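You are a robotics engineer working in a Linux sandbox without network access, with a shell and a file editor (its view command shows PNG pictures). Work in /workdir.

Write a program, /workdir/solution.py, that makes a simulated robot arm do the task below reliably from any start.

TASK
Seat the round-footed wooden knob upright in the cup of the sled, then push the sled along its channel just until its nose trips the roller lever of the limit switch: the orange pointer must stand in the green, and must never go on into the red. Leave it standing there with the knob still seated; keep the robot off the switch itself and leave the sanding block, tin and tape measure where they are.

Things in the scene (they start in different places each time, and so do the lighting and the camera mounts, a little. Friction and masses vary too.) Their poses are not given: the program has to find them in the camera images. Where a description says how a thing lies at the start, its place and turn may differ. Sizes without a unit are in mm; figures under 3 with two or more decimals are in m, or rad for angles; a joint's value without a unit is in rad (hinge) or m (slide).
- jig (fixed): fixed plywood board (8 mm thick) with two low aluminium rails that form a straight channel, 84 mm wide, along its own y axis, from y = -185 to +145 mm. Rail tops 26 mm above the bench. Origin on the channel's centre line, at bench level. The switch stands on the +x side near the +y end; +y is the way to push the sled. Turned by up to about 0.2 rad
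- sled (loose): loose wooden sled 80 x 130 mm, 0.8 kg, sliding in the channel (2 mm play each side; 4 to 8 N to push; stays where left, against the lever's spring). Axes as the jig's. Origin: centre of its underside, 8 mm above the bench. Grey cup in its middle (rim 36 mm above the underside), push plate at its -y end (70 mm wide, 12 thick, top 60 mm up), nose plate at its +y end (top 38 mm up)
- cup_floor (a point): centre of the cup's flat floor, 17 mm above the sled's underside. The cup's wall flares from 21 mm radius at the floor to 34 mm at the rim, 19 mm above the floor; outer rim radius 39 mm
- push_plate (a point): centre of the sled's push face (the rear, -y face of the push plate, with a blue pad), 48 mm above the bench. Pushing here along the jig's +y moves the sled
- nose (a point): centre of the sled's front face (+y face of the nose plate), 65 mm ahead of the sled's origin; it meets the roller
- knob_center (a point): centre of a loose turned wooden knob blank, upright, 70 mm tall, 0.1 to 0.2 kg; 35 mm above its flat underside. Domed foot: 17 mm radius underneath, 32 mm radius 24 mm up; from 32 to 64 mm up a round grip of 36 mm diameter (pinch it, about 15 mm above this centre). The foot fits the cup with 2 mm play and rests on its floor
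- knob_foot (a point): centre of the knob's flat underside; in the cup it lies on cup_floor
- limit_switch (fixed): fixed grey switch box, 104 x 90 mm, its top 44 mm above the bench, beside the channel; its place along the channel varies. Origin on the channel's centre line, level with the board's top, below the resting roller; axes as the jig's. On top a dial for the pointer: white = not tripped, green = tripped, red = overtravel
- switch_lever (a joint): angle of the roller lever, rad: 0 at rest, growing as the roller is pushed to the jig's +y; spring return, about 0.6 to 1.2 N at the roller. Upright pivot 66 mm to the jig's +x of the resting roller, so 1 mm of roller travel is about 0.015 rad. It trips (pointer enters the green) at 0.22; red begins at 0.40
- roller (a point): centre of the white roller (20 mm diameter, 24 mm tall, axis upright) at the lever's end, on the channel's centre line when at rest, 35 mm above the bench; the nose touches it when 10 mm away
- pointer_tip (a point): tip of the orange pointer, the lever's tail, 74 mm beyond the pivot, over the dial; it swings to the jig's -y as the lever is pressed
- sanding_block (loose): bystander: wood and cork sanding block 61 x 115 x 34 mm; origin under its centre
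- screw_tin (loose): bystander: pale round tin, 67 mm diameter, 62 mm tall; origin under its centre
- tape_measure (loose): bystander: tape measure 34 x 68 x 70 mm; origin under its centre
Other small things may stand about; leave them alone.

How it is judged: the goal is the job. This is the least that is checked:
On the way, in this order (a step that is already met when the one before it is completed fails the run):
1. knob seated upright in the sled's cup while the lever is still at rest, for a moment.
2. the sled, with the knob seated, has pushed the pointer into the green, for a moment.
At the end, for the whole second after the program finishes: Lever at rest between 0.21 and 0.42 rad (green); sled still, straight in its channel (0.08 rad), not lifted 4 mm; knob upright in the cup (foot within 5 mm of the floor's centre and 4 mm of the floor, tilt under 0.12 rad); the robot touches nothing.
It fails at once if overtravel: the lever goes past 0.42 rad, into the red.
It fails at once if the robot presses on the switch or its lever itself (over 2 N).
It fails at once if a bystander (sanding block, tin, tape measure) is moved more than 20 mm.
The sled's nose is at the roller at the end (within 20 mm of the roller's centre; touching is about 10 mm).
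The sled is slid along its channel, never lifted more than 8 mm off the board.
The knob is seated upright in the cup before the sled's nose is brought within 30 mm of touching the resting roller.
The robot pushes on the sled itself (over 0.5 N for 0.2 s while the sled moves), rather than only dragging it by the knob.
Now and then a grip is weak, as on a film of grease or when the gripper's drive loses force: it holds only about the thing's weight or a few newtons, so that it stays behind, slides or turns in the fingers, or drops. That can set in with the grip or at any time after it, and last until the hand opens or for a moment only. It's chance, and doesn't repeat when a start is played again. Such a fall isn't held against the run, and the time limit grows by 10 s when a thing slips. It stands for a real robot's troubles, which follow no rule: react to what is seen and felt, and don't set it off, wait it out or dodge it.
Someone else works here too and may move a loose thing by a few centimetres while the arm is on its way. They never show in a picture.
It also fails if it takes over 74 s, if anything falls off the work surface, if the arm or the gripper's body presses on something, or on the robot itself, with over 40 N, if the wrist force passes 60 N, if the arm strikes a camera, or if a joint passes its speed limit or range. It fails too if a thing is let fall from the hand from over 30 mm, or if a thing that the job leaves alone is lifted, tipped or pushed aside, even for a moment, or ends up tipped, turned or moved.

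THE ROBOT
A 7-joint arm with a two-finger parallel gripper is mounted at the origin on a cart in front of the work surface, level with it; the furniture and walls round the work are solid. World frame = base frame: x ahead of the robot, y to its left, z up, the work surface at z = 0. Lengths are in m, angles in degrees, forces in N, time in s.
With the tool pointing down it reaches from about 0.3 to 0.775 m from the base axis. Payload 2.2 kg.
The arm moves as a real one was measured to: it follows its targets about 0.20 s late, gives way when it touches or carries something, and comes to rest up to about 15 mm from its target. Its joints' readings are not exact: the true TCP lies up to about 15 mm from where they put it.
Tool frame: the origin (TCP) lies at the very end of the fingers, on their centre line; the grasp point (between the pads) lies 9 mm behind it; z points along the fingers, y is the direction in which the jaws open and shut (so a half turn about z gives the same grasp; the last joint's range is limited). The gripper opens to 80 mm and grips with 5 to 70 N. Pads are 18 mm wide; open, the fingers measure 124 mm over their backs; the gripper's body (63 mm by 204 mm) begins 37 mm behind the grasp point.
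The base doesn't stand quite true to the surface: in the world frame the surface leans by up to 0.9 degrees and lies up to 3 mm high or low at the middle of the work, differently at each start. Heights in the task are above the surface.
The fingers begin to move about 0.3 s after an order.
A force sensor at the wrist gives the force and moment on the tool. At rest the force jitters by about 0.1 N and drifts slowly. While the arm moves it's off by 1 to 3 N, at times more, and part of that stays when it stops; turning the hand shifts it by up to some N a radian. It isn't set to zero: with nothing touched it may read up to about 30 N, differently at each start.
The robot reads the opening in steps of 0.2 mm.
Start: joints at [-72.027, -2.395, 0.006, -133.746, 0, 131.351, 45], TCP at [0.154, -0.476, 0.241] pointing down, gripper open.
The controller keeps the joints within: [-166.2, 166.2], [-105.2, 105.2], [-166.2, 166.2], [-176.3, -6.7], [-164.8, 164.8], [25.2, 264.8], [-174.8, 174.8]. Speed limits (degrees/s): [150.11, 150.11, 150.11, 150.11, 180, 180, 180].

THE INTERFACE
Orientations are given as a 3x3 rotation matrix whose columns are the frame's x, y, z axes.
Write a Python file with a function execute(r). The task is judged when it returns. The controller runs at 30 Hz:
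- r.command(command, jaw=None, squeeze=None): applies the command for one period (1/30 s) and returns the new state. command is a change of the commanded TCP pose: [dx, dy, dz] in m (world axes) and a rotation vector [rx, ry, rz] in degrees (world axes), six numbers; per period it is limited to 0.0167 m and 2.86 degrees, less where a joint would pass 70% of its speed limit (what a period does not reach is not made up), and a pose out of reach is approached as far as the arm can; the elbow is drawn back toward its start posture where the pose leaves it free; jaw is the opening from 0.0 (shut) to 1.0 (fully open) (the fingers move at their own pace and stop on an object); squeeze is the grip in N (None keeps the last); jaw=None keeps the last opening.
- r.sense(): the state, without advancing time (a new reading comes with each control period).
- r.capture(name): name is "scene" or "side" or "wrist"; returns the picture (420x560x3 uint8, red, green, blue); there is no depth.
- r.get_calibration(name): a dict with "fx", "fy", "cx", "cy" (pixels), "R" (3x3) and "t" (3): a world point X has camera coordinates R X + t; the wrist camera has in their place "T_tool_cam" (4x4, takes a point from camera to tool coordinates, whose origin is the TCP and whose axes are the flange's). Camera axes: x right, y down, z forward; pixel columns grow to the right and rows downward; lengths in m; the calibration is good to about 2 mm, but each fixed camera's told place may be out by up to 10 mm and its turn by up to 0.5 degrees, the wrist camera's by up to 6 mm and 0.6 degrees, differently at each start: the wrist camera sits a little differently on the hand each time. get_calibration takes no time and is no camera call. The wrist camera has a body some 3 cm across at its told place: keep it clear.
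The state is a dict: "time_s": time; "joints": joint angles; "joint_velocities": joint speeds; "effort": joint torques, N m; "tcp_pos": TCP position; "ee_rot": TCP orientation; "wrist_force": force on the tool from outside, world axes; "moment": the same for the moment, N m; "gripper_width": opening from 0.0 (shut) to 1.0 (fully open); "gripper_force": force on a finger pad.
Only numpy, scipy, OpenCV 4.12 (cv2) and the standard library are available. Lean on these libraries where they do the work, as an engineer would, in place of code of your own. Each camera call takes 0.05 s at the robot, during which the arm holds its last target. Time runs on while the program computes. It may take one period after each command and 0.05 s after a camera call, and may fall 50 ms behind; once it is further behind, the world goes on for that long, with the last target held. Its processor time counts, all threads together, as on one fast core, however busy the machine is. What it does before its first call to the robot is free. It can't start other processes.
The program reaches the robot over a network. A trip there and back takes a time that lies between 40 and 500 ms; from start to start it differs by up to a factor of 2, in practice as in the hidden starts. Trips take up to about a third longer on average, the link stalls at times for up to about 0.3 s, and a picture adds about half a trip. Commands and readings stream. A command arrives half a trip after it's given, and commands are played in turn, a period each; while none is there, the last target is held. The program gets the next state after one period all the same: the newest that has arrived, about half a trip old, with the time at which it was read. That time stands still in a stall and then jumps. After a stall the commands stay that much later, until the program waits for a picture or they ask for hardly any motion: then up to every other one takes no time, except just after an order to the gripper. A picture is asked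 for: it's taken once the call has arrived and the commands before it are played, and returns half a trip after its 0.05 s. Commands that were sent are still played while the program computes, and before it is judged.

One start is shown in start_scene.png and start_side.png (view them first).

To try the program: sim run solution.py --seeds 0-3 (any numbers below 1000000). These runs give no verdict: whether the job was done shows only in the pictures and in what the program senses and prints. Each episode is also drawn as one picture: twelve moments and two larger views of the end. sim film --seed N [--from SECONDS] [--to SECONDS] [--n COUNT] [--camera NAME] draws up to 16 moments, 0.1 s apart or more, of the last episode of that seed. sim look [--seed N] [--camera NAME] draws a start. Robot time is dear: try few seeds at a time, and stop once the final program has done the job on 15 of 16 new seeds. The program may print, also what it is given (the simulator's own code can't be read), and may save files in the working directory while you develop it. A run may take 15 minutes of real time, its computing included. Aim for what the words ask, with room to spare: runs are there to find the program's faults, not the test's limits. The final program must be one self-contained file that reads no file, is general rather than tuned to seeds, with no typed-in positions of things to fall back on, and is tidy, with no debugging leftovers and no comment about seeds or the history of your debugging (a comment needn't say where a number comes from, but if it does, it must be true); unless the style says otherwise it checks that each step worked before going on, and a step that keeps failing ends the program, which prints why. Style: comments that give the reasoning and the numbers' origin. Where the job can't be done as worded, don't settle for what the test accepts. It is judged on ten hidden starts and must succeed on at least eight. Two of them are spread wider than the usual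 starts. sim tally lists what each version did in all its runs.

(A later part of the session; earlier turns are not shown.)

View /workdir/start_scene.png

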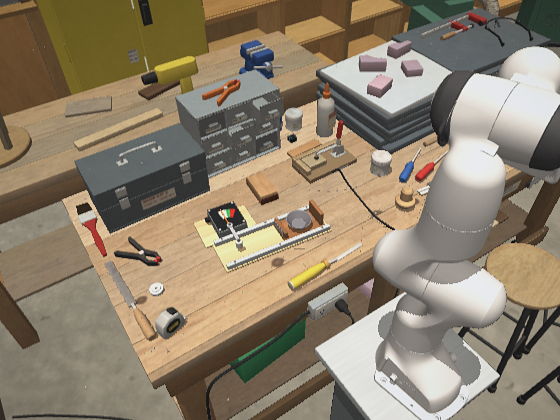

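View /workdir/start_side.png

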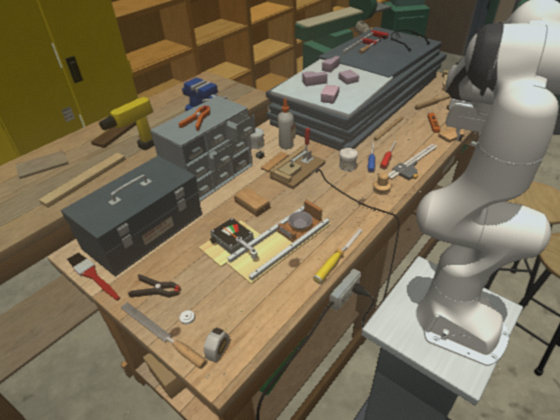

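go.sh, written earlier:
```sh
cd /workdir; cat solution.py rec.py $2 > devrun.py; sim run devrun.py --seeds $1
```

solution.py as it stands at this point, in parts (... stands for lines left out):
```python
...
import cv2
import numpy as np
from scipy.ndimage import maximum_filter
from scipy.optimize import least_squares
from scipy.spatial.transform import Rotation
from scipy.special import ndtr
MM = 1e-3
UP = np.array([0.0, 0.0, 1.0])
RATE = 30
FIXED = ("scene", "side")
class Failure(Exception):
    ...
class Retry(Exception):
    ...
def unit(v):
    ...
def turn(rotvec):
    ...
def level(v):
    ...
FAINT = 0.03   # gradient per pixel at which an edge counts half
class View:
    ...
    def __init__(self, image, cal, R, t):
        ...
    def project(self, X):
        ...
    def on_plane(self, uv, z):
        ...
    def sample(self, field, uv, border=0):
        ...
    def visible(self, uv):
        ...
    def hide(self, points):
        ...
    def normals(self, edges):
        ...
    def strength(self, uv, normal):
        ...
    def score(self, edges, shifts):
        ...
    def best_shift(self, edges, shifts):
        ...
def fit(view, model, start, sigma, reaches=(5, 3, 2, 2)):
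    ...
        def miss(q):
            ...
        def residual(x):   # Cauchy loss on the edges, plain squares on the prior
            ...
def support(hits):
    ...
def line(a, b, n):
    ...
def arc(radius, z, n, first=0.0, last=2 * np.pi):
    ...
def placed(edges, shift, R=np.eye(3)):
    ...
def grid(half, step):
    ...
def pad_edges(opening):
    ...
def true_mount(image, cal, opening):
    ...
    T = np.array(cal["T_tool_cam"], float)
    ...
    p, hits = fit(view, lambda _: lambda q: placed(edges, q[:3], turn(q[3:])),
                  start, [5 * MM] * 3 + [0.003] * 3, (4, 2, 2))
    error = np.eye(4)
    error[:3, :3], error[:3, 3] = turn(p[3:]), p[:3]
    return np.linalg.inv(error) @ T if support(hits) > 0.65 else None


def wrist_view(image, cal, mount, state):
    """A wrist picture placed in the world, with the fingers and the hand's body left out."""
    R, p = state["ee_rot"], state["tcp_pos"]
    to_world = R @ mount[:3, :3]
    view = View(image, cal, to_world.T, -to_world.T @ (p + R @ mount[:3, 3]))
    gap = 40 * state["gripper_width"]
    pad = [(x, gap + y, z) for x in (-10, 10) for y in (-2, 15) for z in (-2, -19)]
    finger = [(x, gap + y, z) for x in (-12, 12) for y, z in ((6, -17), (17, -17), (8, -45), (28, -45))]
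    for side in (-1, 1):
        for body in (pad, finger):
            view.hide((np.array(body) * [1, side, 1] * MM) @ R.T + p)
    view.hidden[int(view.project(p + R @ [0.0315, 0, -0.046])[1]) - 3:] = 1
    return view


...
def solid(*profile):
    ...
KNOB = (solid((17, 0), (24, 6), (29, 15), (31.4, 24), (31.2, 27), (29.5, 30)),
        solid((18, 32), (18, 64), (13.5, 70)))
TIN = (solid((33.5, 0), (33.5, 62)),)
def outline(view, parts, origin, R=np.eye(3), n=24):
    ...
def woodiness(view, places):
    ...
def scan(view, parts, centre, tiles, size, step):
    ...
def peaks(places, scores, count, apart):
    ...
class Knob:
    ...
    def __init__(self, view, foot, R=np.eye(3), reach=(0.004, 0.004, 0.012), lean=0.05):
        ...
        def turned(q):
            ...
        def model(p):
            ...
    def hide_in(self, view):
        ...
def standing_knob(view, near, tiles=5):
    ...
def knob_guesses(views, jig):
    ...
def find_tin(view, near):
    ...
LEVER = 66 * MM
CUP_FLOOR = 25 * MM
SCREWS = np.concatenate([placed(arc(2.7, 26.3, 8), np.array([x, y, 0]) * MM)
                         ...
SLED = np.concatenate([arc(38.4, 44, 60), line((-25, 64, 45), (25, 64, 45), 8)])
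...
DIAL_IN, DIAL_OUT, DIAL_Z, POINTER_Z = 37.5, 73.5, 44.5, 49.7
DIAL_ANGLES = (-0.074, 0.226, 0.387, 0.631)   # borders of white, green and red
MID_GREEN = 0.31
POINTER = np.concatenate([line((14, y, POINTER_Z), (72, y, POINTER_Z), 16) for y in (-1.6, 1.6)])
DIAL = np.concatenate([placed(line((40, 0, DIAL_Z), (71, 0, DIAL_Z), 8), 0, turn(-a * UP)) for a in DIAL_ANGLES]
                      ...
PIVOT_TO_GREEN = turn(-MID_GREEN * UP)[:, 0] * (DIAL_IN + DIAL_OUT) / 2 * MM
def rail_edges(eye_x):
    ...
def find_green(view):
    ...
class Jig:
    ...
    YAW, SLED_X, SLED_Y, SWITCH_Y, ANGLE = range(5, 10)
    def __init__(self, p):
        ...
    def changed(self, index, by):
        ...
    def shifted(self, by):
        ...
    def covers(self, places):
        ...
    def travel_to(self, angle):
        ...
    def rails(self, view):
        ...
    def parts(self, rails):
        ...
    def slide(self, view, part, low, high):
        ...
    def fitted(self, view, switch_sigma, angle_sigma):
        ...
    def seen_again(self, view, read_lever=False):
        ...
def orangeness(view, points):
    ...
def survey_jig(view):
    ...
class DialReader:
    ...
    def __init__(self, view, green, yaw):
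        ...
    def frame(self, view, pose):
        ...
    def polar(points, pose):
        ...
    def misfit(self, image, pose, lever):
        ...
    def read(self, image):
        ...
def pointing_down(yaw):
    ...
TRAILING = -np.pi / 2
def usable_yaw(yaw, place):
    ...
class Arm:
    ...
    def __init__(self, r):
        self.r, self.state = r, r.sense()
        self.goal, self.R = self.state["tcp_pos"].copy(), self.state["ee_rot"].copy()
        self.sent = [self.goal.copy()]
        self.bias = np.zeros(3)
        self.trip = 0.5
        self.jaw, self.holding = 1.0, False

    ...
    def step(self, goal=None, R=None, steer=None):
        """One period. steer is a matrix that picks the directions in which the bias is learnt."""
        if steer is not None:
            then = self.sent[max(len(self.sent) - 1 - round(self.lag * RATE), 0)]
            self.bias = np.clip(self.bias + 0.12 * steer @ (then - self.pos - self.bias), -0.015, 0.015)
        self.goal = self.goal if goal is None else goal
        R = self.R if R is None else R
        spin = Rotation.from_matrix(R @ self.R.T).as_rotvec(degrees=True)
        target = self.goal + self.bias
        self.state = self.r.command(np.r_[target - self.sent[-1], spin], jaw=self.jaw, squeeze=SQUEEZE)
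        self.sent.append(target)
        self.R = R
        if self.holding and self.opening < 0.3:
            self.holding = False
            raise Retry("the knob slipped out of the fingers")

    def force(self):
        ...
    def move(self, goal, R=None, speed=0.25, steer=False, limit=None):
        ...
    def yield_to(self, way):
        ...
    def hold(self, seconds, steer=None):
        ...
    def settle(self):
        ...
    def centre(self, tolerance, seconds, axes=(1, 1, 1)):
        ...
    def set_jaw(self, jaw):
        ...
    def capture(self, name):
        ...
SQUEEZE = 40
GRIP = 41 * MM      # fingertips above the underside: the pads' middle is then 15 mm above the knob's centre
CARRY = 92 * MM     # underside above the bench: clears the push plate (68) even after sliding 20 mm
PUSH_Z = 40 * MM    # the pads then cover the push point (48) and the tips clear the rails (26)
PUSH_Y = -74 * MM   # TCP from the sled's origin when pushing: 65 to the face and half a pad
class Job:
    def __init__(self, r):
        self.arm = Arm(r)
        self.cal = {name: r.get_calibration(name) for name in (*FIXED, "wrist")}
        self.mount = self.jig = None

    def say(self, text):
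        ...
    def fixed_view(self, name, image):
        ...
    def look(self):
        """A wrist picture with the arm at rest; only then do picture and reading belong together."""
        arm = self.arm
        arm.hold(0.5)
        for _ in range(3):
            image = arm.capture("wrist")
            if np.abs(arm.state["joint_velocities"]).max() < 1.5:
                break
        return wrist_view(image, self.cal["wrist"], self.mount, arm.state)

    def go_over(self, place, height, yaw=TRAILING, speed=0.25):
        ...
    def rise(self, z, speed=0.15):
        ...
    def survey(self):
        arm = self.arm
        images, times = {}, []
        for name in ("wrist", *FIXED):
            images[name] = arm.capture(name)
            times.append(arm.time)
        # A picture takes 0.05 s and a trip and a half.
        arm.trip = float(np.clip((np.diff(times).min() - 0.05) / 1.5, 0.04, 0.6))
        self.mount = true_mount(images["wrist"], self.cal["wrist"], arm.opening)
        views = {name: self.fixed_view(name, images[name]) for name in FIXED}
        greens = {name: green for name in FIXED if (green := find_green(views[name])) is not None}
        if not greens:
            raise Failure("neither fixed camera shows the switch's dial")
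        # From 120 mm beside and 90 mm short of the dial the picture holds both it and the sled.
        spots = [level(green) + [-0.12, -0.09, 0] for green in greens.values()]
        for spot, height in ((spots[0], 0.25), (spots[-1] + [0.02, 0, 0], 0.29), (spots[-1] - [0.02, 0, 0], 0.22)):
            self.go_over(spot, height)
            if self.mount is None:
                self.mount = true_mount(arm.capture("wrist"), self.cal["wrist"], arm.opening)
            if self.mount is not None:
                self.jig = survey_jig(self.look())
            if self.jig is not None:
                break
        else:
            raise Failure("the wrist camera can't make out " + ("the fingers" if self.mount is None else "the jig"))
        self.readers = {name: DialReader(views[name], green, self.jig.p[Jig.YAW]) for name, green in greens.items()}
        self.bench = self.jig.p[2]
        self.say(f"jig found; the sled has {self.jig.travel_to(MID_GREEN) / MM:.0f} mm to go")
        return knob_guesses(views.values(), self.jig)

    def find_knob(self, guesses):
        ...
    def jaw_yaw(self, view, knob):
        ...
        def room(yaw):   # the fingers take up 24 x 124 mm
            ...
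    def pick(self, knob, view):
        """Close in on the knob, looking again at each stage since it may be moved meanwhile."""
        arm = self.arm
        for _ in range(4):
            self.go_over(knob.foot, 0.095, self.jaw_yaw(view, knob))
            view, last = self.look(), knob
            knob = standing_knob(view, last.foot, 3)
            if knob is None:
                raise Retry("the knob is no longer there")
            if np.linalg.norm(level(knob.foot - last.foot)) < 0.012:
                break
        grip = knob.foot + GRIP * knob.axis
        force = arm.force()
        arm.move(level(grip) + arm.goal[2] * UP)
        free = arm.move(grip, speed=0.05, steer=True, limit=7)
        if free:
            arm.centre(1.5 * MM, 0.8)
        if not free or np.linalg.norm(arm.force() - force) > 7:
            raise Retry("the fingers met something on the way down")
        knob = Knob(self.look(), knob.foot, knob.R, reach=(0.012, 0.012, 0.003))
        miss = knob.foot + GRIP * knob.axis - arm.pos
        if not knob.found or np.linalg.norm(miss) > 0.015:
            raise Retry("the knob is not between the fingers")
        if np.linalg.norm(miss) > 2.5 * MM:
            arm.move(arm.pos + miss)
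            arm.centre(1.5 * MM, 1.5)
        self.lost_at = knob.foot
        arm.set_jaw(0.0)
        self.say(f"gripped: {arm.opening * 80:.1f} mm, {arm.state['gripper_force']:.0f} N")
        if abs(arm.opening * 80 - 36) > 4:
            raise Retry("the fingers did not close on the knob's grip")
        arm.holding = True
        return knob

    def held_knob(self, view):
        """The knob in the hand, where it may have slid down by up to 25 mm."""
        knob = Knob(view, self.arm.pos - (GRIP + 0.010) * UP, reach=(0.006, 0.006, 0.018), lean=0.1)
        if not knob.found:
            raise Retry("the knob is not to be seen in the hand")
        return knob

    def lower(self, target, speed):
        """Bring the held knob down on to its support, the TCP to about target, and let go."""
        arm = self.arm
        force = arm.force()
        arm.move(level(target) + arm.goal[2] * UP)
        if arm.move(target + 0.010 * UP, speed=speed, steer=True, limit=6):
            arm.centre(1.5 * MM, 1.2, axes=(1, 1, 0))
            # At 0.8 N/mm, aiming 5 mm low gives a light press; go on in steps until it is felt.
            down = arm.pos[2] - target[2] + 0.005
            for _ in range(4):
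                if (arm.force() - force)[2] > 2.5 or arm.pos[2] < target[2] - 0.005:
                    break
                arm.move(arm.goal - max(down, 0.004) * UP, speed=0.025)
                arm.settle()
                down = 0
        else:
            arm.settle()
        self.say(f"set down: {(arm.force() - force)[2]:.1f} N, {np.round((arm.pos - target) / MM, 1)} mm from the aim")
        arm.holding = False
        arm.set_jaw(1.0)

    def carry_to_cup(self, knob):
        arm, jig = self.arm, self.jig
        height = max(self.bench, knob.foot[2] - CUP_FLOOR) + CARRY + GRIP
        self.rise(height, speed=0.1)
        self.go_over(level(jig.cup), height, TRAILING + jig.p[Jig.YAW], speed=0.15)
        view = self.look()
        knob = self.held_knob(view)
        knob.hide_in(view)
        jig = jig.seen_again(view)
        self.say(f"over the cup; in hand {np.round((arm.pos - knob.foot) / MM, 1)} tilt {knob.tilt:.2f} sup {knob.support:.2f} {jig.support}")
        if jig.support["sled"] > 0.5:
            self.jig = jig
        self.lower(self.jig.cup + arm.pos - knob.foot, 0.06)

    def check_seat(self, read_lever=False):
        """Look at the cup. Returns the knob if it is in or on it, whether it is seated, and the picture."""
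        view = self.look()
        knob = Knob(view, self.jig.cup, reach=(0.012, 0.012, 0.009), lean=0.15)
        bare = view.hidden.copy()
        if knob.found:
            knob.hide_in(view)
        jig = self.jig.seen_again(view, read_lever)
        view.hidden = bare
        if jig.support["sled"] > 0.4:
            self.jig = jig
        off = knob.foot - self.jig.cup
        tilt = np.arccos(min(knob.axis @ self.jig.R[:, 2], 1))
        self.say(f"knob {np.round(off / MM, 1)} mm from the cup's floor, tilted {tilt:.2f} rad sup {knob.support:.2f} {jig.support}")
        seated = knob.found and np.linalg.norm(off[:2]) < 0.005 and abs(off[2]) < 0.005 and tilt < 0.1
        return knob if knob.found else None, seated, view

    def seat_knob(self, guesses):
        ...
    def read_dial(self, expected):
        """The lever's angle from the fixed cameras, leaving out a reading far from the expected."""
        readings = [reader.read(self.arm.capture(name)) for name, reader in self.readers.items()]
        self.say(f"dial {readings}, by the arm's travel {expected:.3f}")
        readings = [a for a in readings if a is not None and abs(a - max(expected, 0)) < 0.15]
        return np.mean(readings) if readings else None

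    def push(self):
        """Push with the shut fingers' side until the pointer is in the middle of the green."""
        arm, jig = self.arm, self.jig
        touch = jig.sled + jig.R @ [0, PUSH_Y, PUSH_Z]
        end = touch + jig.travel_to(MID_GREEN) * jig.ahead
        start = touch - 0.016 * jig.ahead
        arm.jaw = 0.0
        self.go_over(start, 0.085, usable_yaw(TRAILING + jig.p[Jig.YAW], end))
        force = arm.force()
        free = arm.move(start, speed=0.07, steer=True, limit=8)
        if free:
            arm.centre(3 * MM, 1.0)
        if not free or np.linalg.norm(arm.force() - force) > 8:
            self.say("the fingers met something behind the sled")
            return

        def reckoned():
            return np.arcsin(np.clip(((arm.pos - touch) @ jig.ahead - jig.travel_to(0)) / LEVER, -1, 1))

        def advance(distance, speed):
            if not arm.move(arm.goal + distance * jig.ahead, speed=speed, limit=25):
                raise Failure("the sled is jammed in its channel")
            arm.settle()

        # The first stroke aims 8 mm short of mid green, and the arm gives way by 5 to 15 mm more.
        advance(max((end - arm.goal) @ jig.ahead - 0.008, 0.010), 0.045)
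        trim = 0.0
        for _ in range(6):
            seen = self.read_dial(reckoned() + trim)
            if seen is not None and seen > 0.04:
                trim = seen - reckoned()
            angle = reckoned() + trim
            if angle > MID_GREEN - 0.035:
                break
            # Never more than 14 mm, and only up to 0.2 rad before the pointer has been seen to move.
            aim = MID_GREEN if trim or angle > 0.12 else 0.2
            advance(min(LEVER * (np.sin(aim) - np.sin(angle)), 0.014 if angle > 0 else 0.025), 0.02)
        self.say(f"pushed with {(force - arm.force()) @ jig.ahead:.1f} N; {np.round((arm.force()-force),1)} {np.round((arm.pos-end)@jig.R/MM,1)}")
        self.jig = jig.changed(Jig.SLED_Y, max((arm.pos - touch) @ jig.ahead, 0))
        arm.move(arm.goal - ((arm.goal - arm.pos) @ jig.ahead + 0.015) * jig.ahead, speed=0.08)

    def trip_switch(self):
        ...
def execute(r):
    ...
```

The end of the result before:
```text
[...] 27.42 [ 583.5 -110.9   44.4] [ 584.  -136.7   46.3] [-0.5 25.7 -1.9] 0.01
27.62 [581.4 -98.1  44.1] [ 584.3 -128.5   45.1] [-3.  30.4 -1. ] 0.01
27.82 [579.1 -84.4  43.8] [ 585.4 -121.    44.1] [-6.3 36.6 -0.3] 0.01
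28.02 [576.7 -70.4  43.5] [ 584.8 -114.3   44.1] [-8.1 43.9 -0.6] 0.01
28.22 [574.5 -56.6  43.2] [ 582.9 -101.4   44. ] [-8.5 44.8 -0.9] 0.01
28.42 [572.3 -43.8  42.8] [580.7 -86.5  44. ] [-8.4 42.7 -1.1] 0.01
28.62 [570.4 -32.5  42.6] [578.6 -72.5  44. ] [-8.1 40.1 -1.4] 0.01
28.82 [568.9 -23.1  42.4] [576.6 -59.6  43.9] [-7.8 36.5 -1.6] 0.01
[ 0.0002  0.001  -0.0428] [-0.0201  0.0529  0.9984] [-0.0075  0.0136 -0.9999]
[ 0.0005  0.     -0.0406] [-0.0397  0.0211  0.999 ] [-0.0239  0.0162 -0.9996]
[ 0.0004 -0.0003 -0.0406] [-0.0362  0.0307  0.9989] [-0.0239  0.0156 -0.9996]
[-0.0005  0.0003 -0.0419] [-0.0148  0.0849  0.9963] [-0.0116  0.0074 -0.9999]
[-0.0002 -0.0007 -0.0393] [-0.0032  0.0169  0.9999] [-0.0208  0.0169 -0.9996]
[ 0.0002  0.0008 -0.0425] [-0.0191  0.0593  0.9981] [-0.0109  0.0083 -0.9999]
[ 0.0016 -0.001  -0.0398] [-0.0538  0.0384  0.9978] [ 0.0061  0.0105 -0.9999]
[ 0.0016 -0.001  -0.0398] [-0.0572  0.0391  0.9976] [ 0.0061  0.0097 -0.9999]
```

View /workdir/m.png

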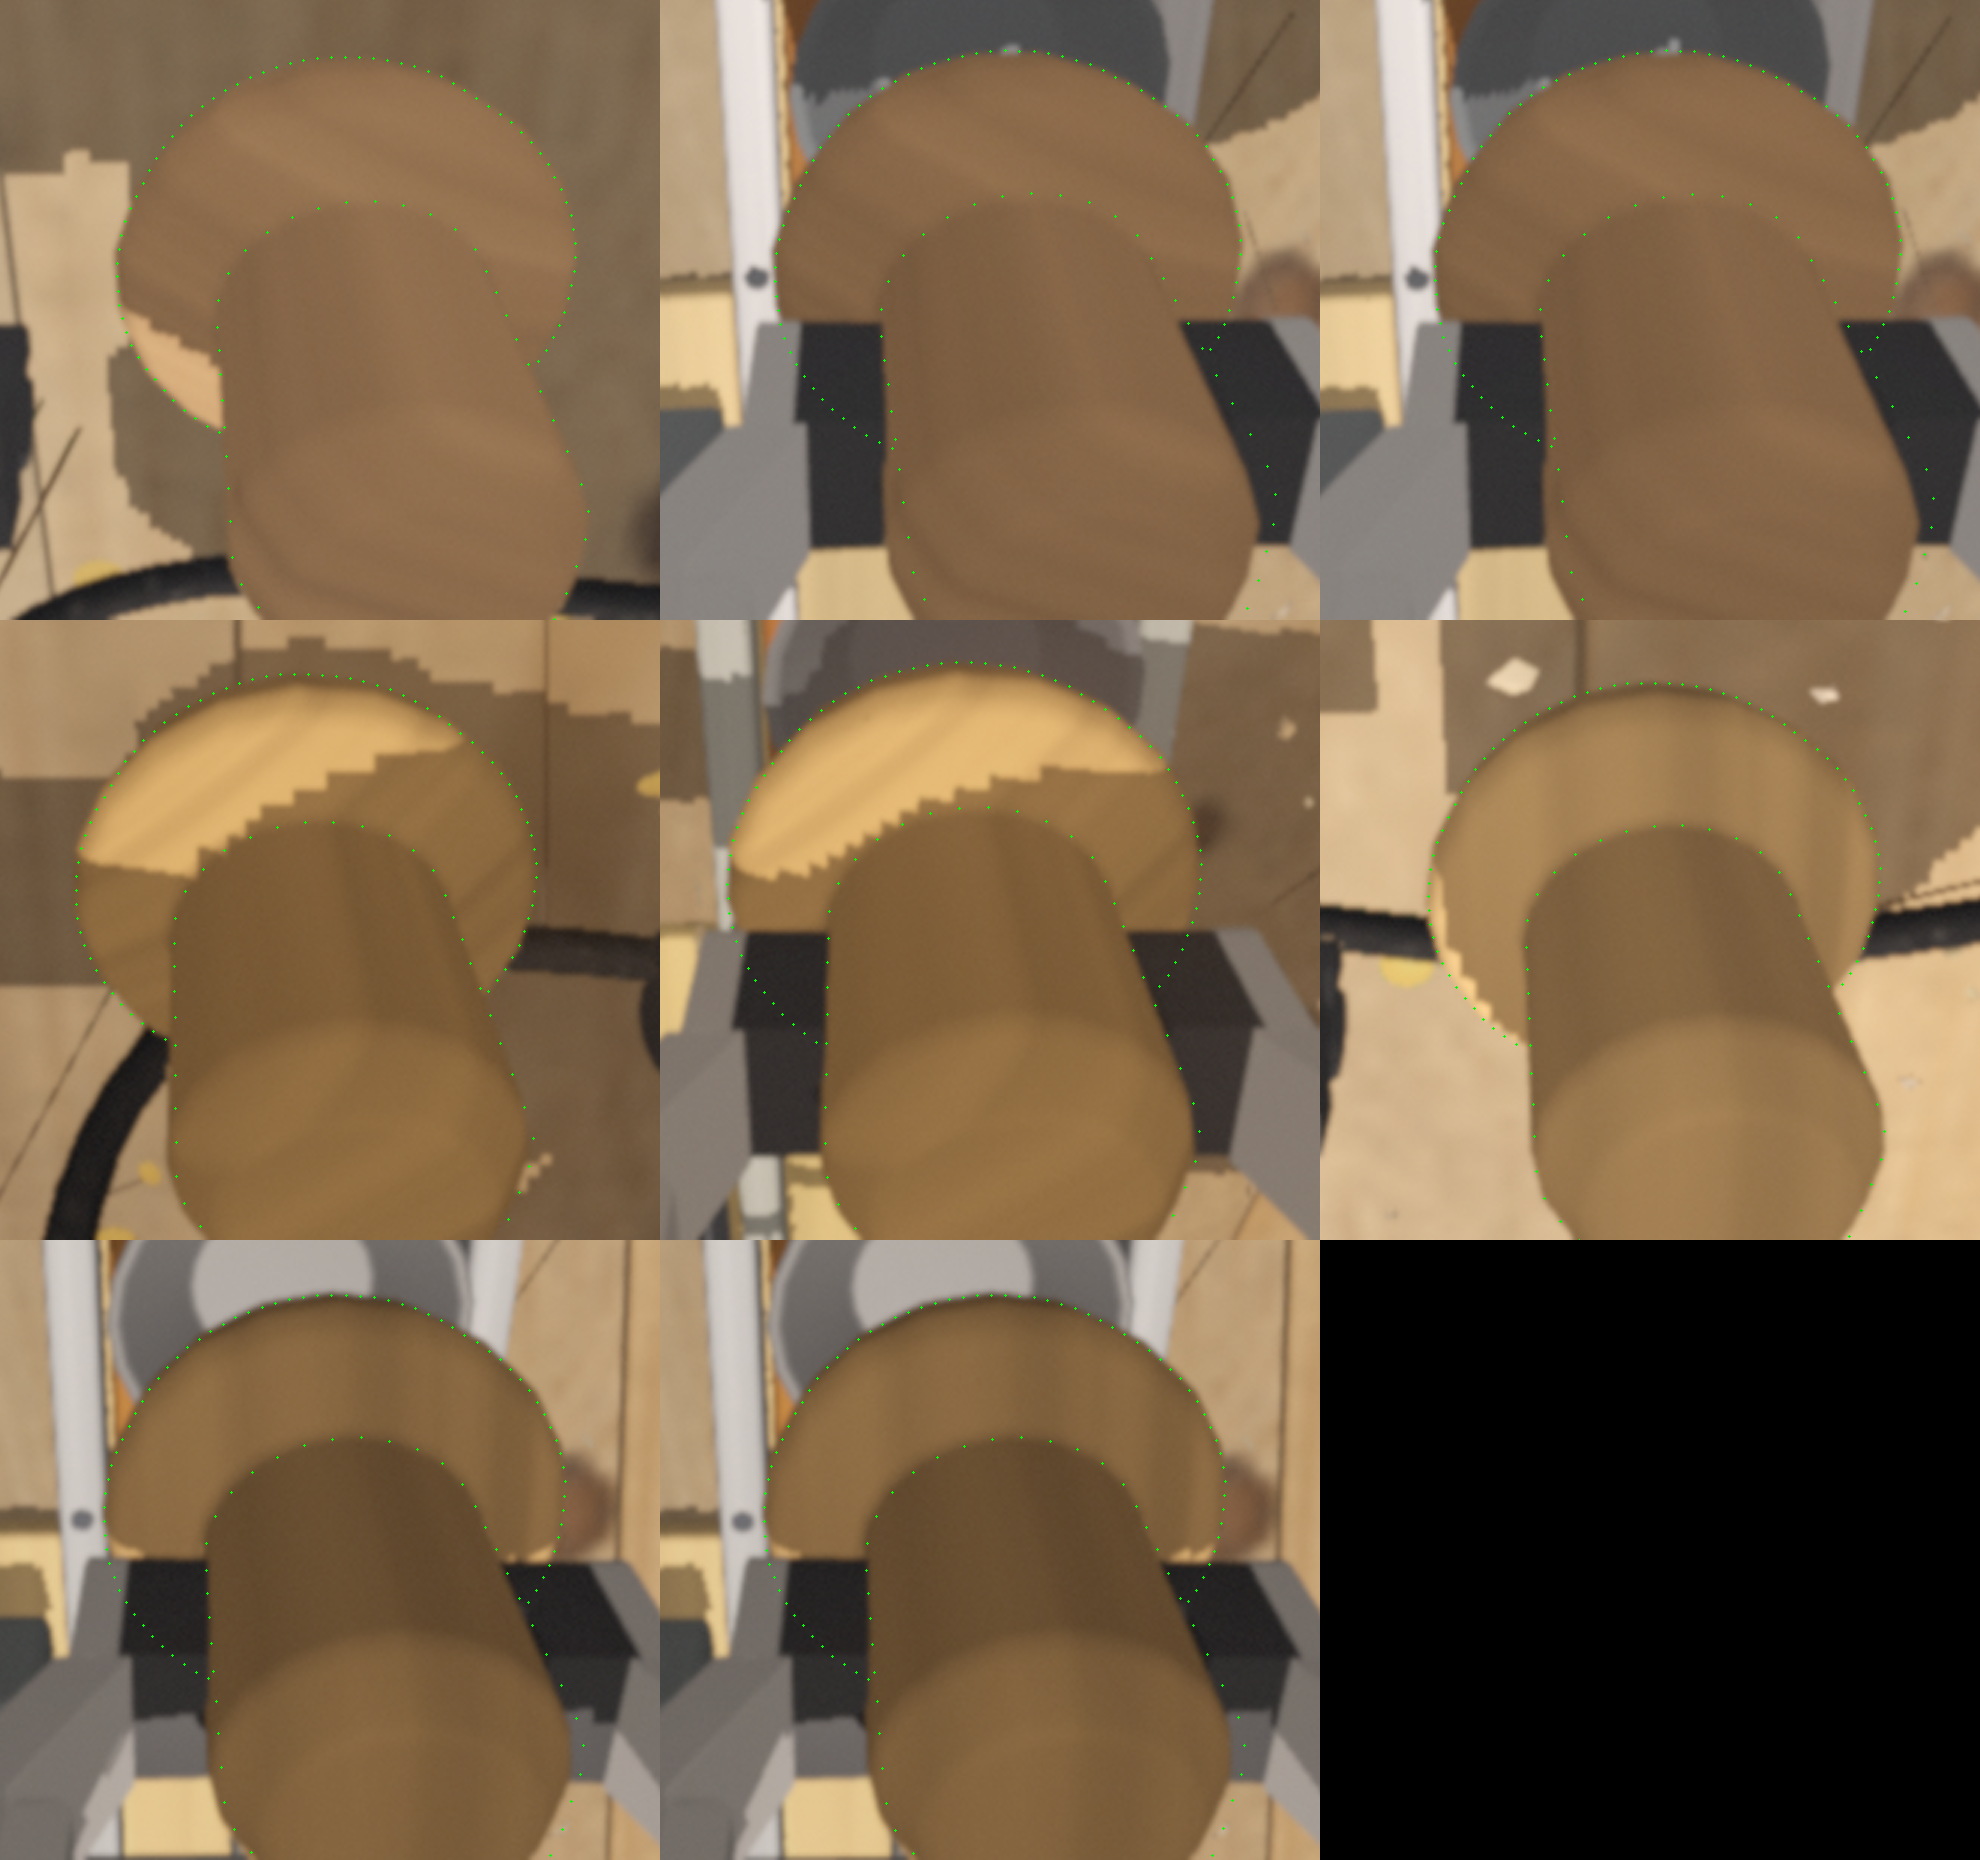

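```bash
cd /workdir; python3 - <<'E'
s=open('solution.py').read()
def rep(a,b):
    global s
    assert s.count(a)==1,(s.count(a),a)
    s=s.replace(a,b)
rep("""        self.sent = [self.goal.copy()]
""","""        self.sent, self.goals = [self.goal], [self.goal]
""")
rep("""        if steer is not None:
            then = self.sent[max(len(self.sent) - 1 - round(self.lag * RATE), 0)]
            self.bias = np.clip(self.bias + 0.12 * steer @ (then - self.pos - self.bias), -0.015, 0.015)
""","""        late = round(self.lag * RATE)
        # While an earlier move is still playing out, the error is lag and not bias.
        if steer is not None and np.linalg.norm(steer @ (self.goals[-late - 5:][0] - self.goal)) < 0.004:
            error = self.sent[-late:][0] - self.pos - self.bias
            self.bias = np.clip(self.bias + 0.12 * steer @ error, -0.015, 0.015)
""")
rep("""        self.sent.append(target)
""","""        self.sent.append(target)
        self.goals.append(self.goal)
""")
rep("""def wrist_view(image, cal, mount, state):
    \"\"\"A wrist picture placed in the world, with the fingers and the hand's body left out.\"\"\"
    R, p = state["ee_rot"], state["tcp_pos"]
""","""def wrist_view(image, cal, mount, state, levelling=np.eye(3)):
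    \"\"\"A wrist picture placed in the world, with the fingers and the hand's body left out.\"\"\"
    R, p = levelling @ state["ee_rot"], state["tcp_pos"]
""")
rep("""        self.mount = self.jig = None
""","""        self.mount = self.jig = None
        self.levelling = np.eye(3)
""")
rep("self.mount, arm.state)","self.mount, arm.state, self.levelling)")
rep("        arm.hold(0.5)\n","        arm.hold(0.6)\n")
rep("""        # From 120 mm beside and 90 mm short of the dial the picture holds both it and the sled.
        spots = [level(green) + [-0.12, -0.09, 0] for green in greens.values()]
        for spot, height in ((spots[0], 0.25), (spots[-1] + [0.02, 0, 0], 0.29), (spots[-1] - [0.02, 0, 0], 0.22)):
""","""        # From 120 mm beside and short of the dial the picture holds both it and the sled.
        spot = level(np.mean(list(greens.values()), 0)) + [-0.12, -0.12, 0]
        for spot, height in ((spot, 0.27), (spot + [0.02, -0.02, 0], 0.32), (spot + [-0.02, 0.02, 0], 0.24)):
""")
rep("""        self.readers = {""","""        # The jig seems to lean by a degree or two, mostly through the joints' and the camera's
        # errors. Turning all later views back by that keeps places from drifting with viewing height.
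        self.levelling = turn([*-self.jig.p[3:5], 0])
        self.jig = Jig([*arm.pos + self.levelling @ (self.jig.p[:3] - arm.pos), 0, 0, *self.jig.p[5:]])
        self.readers = {""")
rep("""        if np.linalg.norm(miss) > 2.5 * MM:
            arm.move(arm.pos + miss)
            arm.centre(1.5 * MM, 1.5)
""","""        self.say(f"miss {np.round(miss/MM,1)}")
        if np.linalg.norm(miss) > 3 * MM:
            arm.move(arm.pos + miss)
            arm.centre(2 * MM, 1.2)
""")
a=s.index("    def lower(self");b=s.index("    def check_seat")
s=s[:a]+'''    def lower(self, target):
        """Bring the held knob the last bit down, the TCP to about target, and let go."""
        arm = self.arm
        force = arm.force()
        arm.move(level(target) + arm.goal[2] * UP)
        if arm.move(target + 0.010 * UP, speed=0.04, steer=True, limit=6):
            arm.centre(1.5 * MM, 1.2, axes=(1, 1, 0))
            # At 0.8 N/mm, aiming 5 mm low gives a light press; go on in steps until it is felt.
            down = arm.pos[2] - target[2] + 0.005
            for _ in range(4):
                if (arm.force() - force)[2] > 2.5 or arm.pos[2] < target[2] - 0.005:
                    break
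                arm.move(arm.goal - max(down, 0.004) * UP, speed=0.025)
                arm.settle()
                down = 0
        else:
            arm.settle()
        self.say(f"set down: {(arm.force() - force)[2]:.1f} N, {np.round((arm.pos - target) / MM, 1)} mm from the aim")
        arm.holding = False
        arm.set_jaw(1.0)

    def aim_at_cup(self):
        """Where the TCP must go to seat the knob. Knob and cup are measured in the same picture."""
        view = self.look()
        knob = self.held_knob(view)
        knob.hide_in(view)
        jig = self.jig.seen_again(view)
        self.say(f"over the cup; in hand {np.round((self.arm.pos - knob.foot) / MM, 1)} tilt {knob.tilt:.2f} sup {knob.support:.2f} moved {np.round((jig.cup-self.jig.cup)/MM,1)} {jig.support['sled']:.2f}")
        if jig.support["sled"] > 0.5:
            self.jig = jig
        return self.jig.cup + self.arm.pos - knob.foot

    def carry_to_cup(self, knob):
        arm, jig = self.arm, self.jig
        height = max(self.bench, knob.foot[2] - CUP_FLOOR) + CARRY + GRIP
        self.rise(height, speed=0.1)
        self.go_over(level(jig.cup), height, TRAILING + jig.p[Jig.YAW], speed=0.15)
        target = self.aim_at_cup()
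        # The joints' errors change by some mm on the way down, so aim again just above the rim.
        arm.move(level(target) + arm.goal[2] * UP)
        if arm.move(target + 0.027 * UP, speed=0.06, steer=True, limit=6):
            target = self.aim_at_cup()
        self.lower(target)

'''+s[b:]
rep("start = touch - 0.016","start = touch - 0.013")
rep("""        force = arm.force()
        free = arm.move(start""","""        arm.centre(3 * MM, 0.6, axes=(1, 1, 0))
        force = arm.force()
        free = arm.move(start""")
rep("{readings}, by","{[a and round(float(a),3) for a in readings]}, by")
rep("sup {knob.support:.2f} {jig.support}\")\n        seated","sup {knob.support:.2f} {np.round(list(jig.support.values()),2)}\")\n        seated")
open('solution.py','w').write(s)
E
bash go.sh 100-107 | grep -v drawn
```

```text
seed 100: ran (35.14 s, 0.99 s of it while the program computed)
  peaks (forces smoothed over 0.04 s; joint_speed as a share of its limit): {'wrist_N': 7.23, 'joint_speed': 0.33}
  printed:
      3.9 s  jig found; the sled has 128 mm to go
     10.6 s  miss [-0.4  1.6 -0.9]
     11.8 s  gripped: 35.2 mm, 40 N
     15.4 s  over the cup; in hand [-0.2 -0.8 42.2] tilt 0.03 sup 0.95 moved [-1.1  3.5 -0.8] 0.97
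     17.2 s  over the cup; in hand [-0.1 -0.2 41.4] tilt 0.03 sup 0.93 moved [-0.2  0.3  0. ] 0.84
     19.3 s  set down: 2.7 N, [ 0.2 -0.9  0.1] mm from the aim
     21.6 s  knob [ 0.3 -1.9 -0.9] mm from the cup's floor, tilted 0.02 rad sup 1.00 [0.82 1.   1.   0.   0.  ]
     28.3 s  dial [-0.005, -0.01], by the arm's travel 0.001
     29.7 s  dial [0.215, 0.205], by the arm's travel 0.218
     30.8 s  dial [0.3, 0.29], by the arm's travel 0.301
     30.8 s  pushed with 3.7 N; [ 0.1 -3.8 -0.8] [ 7.7 -0.1 -0.7]
     33.6 s  knob [ 0.3 -1.6 -0.9] mm from the cup's floor, tilted 0.01 rad sup 0.95 [0.89 0.75 0.96 0.8  1.  ]
     33.6 s  the pointer stands at 0.305 rad; sled says 0.1
     33.6 s  done: the knob is seated and the pointer is in the green
    rec 26964255
seed 101: ran (37.28 s, 1.18 s of it while the program computed)
  peaks (forces smoothed over 0.04 s; joint_speed as a share of its limit): {'wrist_N': 7.46, 'joint_speed': 0.33}
  printed:
      4.3 s  jig found; the sled has 125 mm to go
     12.1 s  miss [0.5 1.6 0.5]
     13.3 s  gripped: 35.2 mm, 40 N
     17.1 s  over the cup; in hand [-1.2 -0.1 38.4] tilt 0.03 sup 0.86 moved [ 2.1  1.8 -0.8] 0.94
     18.9 s  over the cup; in hand [ 0.4  0.  39.2] tilt 0.02 sup 0.84 moved [ 1.2 -0.1 -0.2] 0.87
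     20.9 s  set down: 3.7 N, [ 0.8 -0.9  0.8] mm from the aim
     23.3 s  knob [ 0.6 -1.3 -0.3] mm from the cup's floor, tilted 0.02 rad sup 0.97 [0.81 1.   0.98 0.   0.  ]
     30.0 s  dial [-0.005, -0.015], by the arm's travel -0.020
     31.6 s  dial [0.16, 0.155], by the arm's travel 0.184
     33.0 s  dial [0.325, 0.325], by the arm's travel 0.331
     33.0 s  pushed with 4.4 N; [-0.7 -4.5  2. ] [ 9.   2.9 -3.1]
     35.8 s  knob [ 0.8 -1.5 -0.2] mm from the cup's floor, tilted 0.02 rad sup 0.95 [0.84 0.75 1.   0.7  0.84]
     35.8 s  the pointer stands at 0.329 rad; sled says -1.2
     35.8 s  done: the knob is seated and the pointer is in the green
    rec 28639752
seed 102: ran (36.95 s, 0.79 s of it while the program computed)
  peaks (forces smoothed over 0.04 s; joint_speed as a share of its limit): {'wrist_N': 5.53, 'joint_speed': 0.33}; upsets: ['knob was moved 26 mm at 5.8 s']
  printed:
      4.3 s  jig found; the sled has 142 mm to go
     11.6 s  miss [ 1.6  1.6 -1. ]
     12.7 s  gripped: 35.2 mm, 40 N
     16.5 s  over the cup; in hand [ 0.2 -0.7 46.2] tilt 0.01 sup 0.83 moved [-0.8  4.2 -2.2] 0.94
     18.1 s  over the cup; in hand [ 0.6 -2.4 45.5] tilt 0.07 sup 0.83 moved [ 0.3  0.6 -0.2] 1.00
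     20.2 s  set down: 3.0 N, [1.  0.2 0.6] mm from the aim
     22.5 s  knob [ 0.2 -3.4  0.2] mm from the cup's floor, tilted 0.03 rad sup 0.92 [0.85 1.   1.   0.   0.  ]
     30.1 s  dial [0.005, 0.0], by the arm's travel 0.042
     31.4 s  dial [0.15, 0.15], by the arm's travel 0.192
     32.8 s  dial [0.3, 0.295], by the arm's travel 0.304
     32.8 s  pushed with 4.6 N; [-0.4 -4.6  1.7] [3.8 2.3 1.9]
     35.5 s  knob [-0.2 -2.2 -0.4] mm from the cup's floor, tilted 0.01 rad sup 0.94 [0.71 0.66 0.93 0.75 0.91]
     35.5 s  the pointer stands at 0.311 rad; sled says 0.3
     35.5 s  done: the knob is seated and the pointer is in the green
    rec 29563530
seed 103: ran (40.23 s, 1.27 s of it while the program computed)
  peaks (forces smoothed over 0.04 s; joint_speed as a share of its limit): {'wrist_N': 7.25, 'joint_speed': 0.33}; upsets: ['knob was moved 18 mm at 6.6 s']
  printed:
      4.6 s  jig found; the sled has 145 mm to go
     12.2 s  miss [ 0.9  2.1 -0.9]
     13.4 s  gripped: 35.2 mm, 40 N
     17.8 s  over the cup; in hand [ 0.6 -0.7 41.6] tilt 0.03 sup 0.98 moved [ 0.8  1.4 -1.2] 0.97
     19.8 s  over the cup; in hand [ 0.5 -0.5 41. ] tilt 0.02 sup 0.95 moved [ 0.8  1.2 -0.3] 0.81
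     22.5 s  set down: 3.9 N, [-0.6 -0.8  0.3] mm from the aim
     25.0 s  knob [-0.5 -1.8 -0.5] mm from the cup's floor, tilted 0.02 rad sup 0.97 [0.84 0.78 0.94 0.   0.  ]
     32.5 s  dial [-0.005, -0.015], by the arm's travel 0.011
     34.1 s  dial [0.16, 0.155], by the arm's travel 0.189
     35.7 s  dial [0.3, 0.3], by the arm's travel 0.308
     35.7 s  pushed with 3.9 N; [ 0.  -3.9  2.5] [10.8  1.8 -1.8]
     38.7 s  knob [-0.4 -1.9 -0.6] mm from the cup's floor, tilted 0.01 rad sup 0.96 [0.89 0.72 0.98 0.73 0.97]
     38.7 s  the pointer stands at 0.312 rad; sled says -0.6
     38.7 s  done: the knob is seated and the pointer is in the green
    rec 27474230
seed 104: ran (37.39 s, 1.02 s of it while the program computed)
  peaks (forces smoothed over 0.04 s; joint_speed as a share of its limit): {'wrist_N': 8.2, 'joint_speed': 0.33}
  printed:
      4.4 s  jig found; the sled has 121 mm to go
     11.3 s  miss [-0.7  2.5 -1.3]
     12.4 s  gripped: 35.0 mm, 40 N
     16.4 s  over the cup; in hand [ 0.4 -1.1 41.8] tilt 0.03 sup 0.86 moved [-1.1  4.2 -1.5] 1.00
     18.2 s  over the cup; in hand [-0.7 -0.3 40.6] tilt 0.05 sup 0.84 moved [0.1 1.7 0. ] 1.00
     20.7 s  set down: 5.0 N, [-0.3 -0.9  1.1] mm from the aim
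     23.1 s  knob [-0.7 -2.  -0.6] mm from the cup's floor, tilted 0.03 rad sup 0.94 [0.8 1.  1.  0.  0. ]
     30.3 s  dial [0.015, 0.005], by the arm's travel 0.029
     31.7 s  dial [0.175, 0.175], by the arm's travel 0.194
     32.9 s  dial [0.3, 0.29], by the arm's travel 0.303
     32.9 s  pushed with 4.2 N; [-0.4 -4.2  1.7] [3.8 0.7 2.1]
     35.9 s  knob [-0.8 -1.6 -1. ] mm from the cup's floor, tilted 0.01 rad sup 0.96 [0.79 0.81 1.   0.71 0.81]
     35.9 s  the pointer stands at 0.301 rad; sled says -0.3
     35.9 s  done: the knob is seated and the pointer is in the green
    rec 28689197
seed 105: ran (37.72 s, 1.1 s of it while the program computed)
  peaks (forces smoothed over 0.04 s; joint_speed as a share of its limit): {'wrist_N': 4.2, 'joint_speed': 0.33}; upsets: ['knob was moved 29 mm at 6.2 s']
  printed:
      4.4 s  jig found; the sled has 138 mm to go
     11.6 s  miss [ 0.8  1.7 -1.6]
     12.8 s  gripped: 35.0 mm, 40 N
     16.7 s  over the cup; in hand [ 0.8 -0.5 43. ] tilt 0.04 sup 0.98 moved [-0.4  3.1 -0.6] 0.94
     18.5 s  over the cup; in hand [ 1.3 -0.3 42.1] tilt 0.03 sup 0.96 moved [ 0.3  0.4 -0.4] 0.97
     20.6 s  set down: 2.7 N, [ 0.7 -0.8  0.4] mm from the aim
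     23.1 s  knob [ 0.6 -1.7  0.1] mm from the cup's floor, tilted 0.02 rad sup 0.96 [0.82 0.75 0.96 0.   0.  ]
     30.6 s  dial [-0.005, -0.01], by the arm's travel 0.036
     32.0 s  dial [0.145, 0.135], by the arm's travel 0.187
     33.4 s  dial [0.31, 0.3], by the arm's travel 0.308
     33.4 s  pushed with 3.3 N; [ 0.2 -3.3  0.2] [2.2 2.8 1.1]
     36.2 s  knob [ 0.6 -1.3 -0.1] mm from the cup's floor, tilted 0.01 rad sup 0.95 [0.8  0.81 0.96 0.7  0.94]
     36.2 s  the pointer stands at 0.317 rad; sled says -0.4
     36.2 s  done: the knob is seated and the pointer is in the green
    rec 27774108
seed 106: ran (39.32 s, 1.14 s of it while the program computed)
  peaks (forces smoothed over 0.04 s; joint_speed as a share of its limit): {'wrist_N': 8.16, 'joint_speed': 0.33}
  printed:
      5.0 s  jig found; the sled has 131 mm to go
     12.2 s  miss [-0.   2.4 -1.4]
     13.4 s  gripped: 35.2 mm, 40 N
     17.6 s  over the cup; in hand [-0.9 -0.5 41.9] tilt 0.06 sup 0.82 moved [ 0.3  4.4 -2.2] 0.97
     19.5 s  over the cup; in hand [-0.5 -0.8 41. ] tilt 0.03 sup 0.86 moved [0.6 0.9 0. ] 0.93
     21.7 s  set down: 4.0 N, [ 0.9 -1.   1.1] mm from the aim
     24.2 s  knob [-0.2 -2.   0.1] mm from the cup's floor, tilted 0.02 rad sup 0.97 [0.84 0.75 1.   0.   0.  ]
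     31.9 s  dial [0.0, 0.0], by the arm's travel 0.026
     33.4 s  dial [0.165, 0.165], by the arm's travel 0.191
     34.9 s  dial [0.3, 0.295], by the arm's travel 0.305
     34.9 s  pushed with 3.8 N; [ 0.1 -3.8  1.6] [3.5 1.3 1.7]
     37.9 s  knob [-0.2 -1.7 -0.1] mm from the cup's floor, tilted 0.01 rad sup 0.99 [0.8  1.   1.   0.73 0.94]
     37.9 s  the pointer stands at 0.306 rad; sled says -0.1
     37.9 s  done: the knob is seated and the pointer is in the green
    rec 28126422
seed 107: ran (38.76 s, 1.31 s of it while the program computed)
  peaks (forces smoothed over 0.04 s; joint_speed as a share of its limit): {'wrist_N': 7.34, 'joint_speed': 0.33}
  printed:
      4.5 s  jig found; the sled has 126 mm to go
     12.1 s  miss [ 1.   0.9 -1.5]
     13.2 s  gripped: 35.0 mm, 40 N
     17.7 s  over the cup; in hand [ 1.1  0.4 39.7] tilt 0.04 sup 0.89 moved [ 1.   2.7 -1.2] 0.91
     19.8 s  over the cup; in hand [ 1.   1.  41.6] tilt 0.02 sup 0.89 moved [ 0.7  0.4 -0.5] 0.87
     22.3 s  set down: 2.9 N, [ 1.  -0.8 -0.1] mm from the aim
     24.7 s  knob [ 1.1 -2.  -0.6] mm from the cup's floor, tilted 0.03 rad sup 0.97 [0.83 0.91 0.98 0.   0.  ]
     31.4 s  dial [-0.005, -0.02], by the arm's travel 0.013
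     32.9 s  dial [0.17, 0.16], by the arm's travel 0.199
     34.2 s  dial [0.305, 0.295], by the arm's travel 0.313
     34.2 s  pushed with 3.5 N; [ 0.9 -3.4  0.4] [ 9.3  2.3 -2.3]
     37.3 s  knob [ 0.9 -1.4 -1.3] mm from the cup's floor, tilted 0.01 rad sup 0.98 [0.83 1.   0.96 0.75 0.88]
     37.3 s  the pointer stands at 0.313 rad; sled says -0.5
     37.3 s  done: the knob is seated and the pointer is in the green
    rec 27542095
8 run
```

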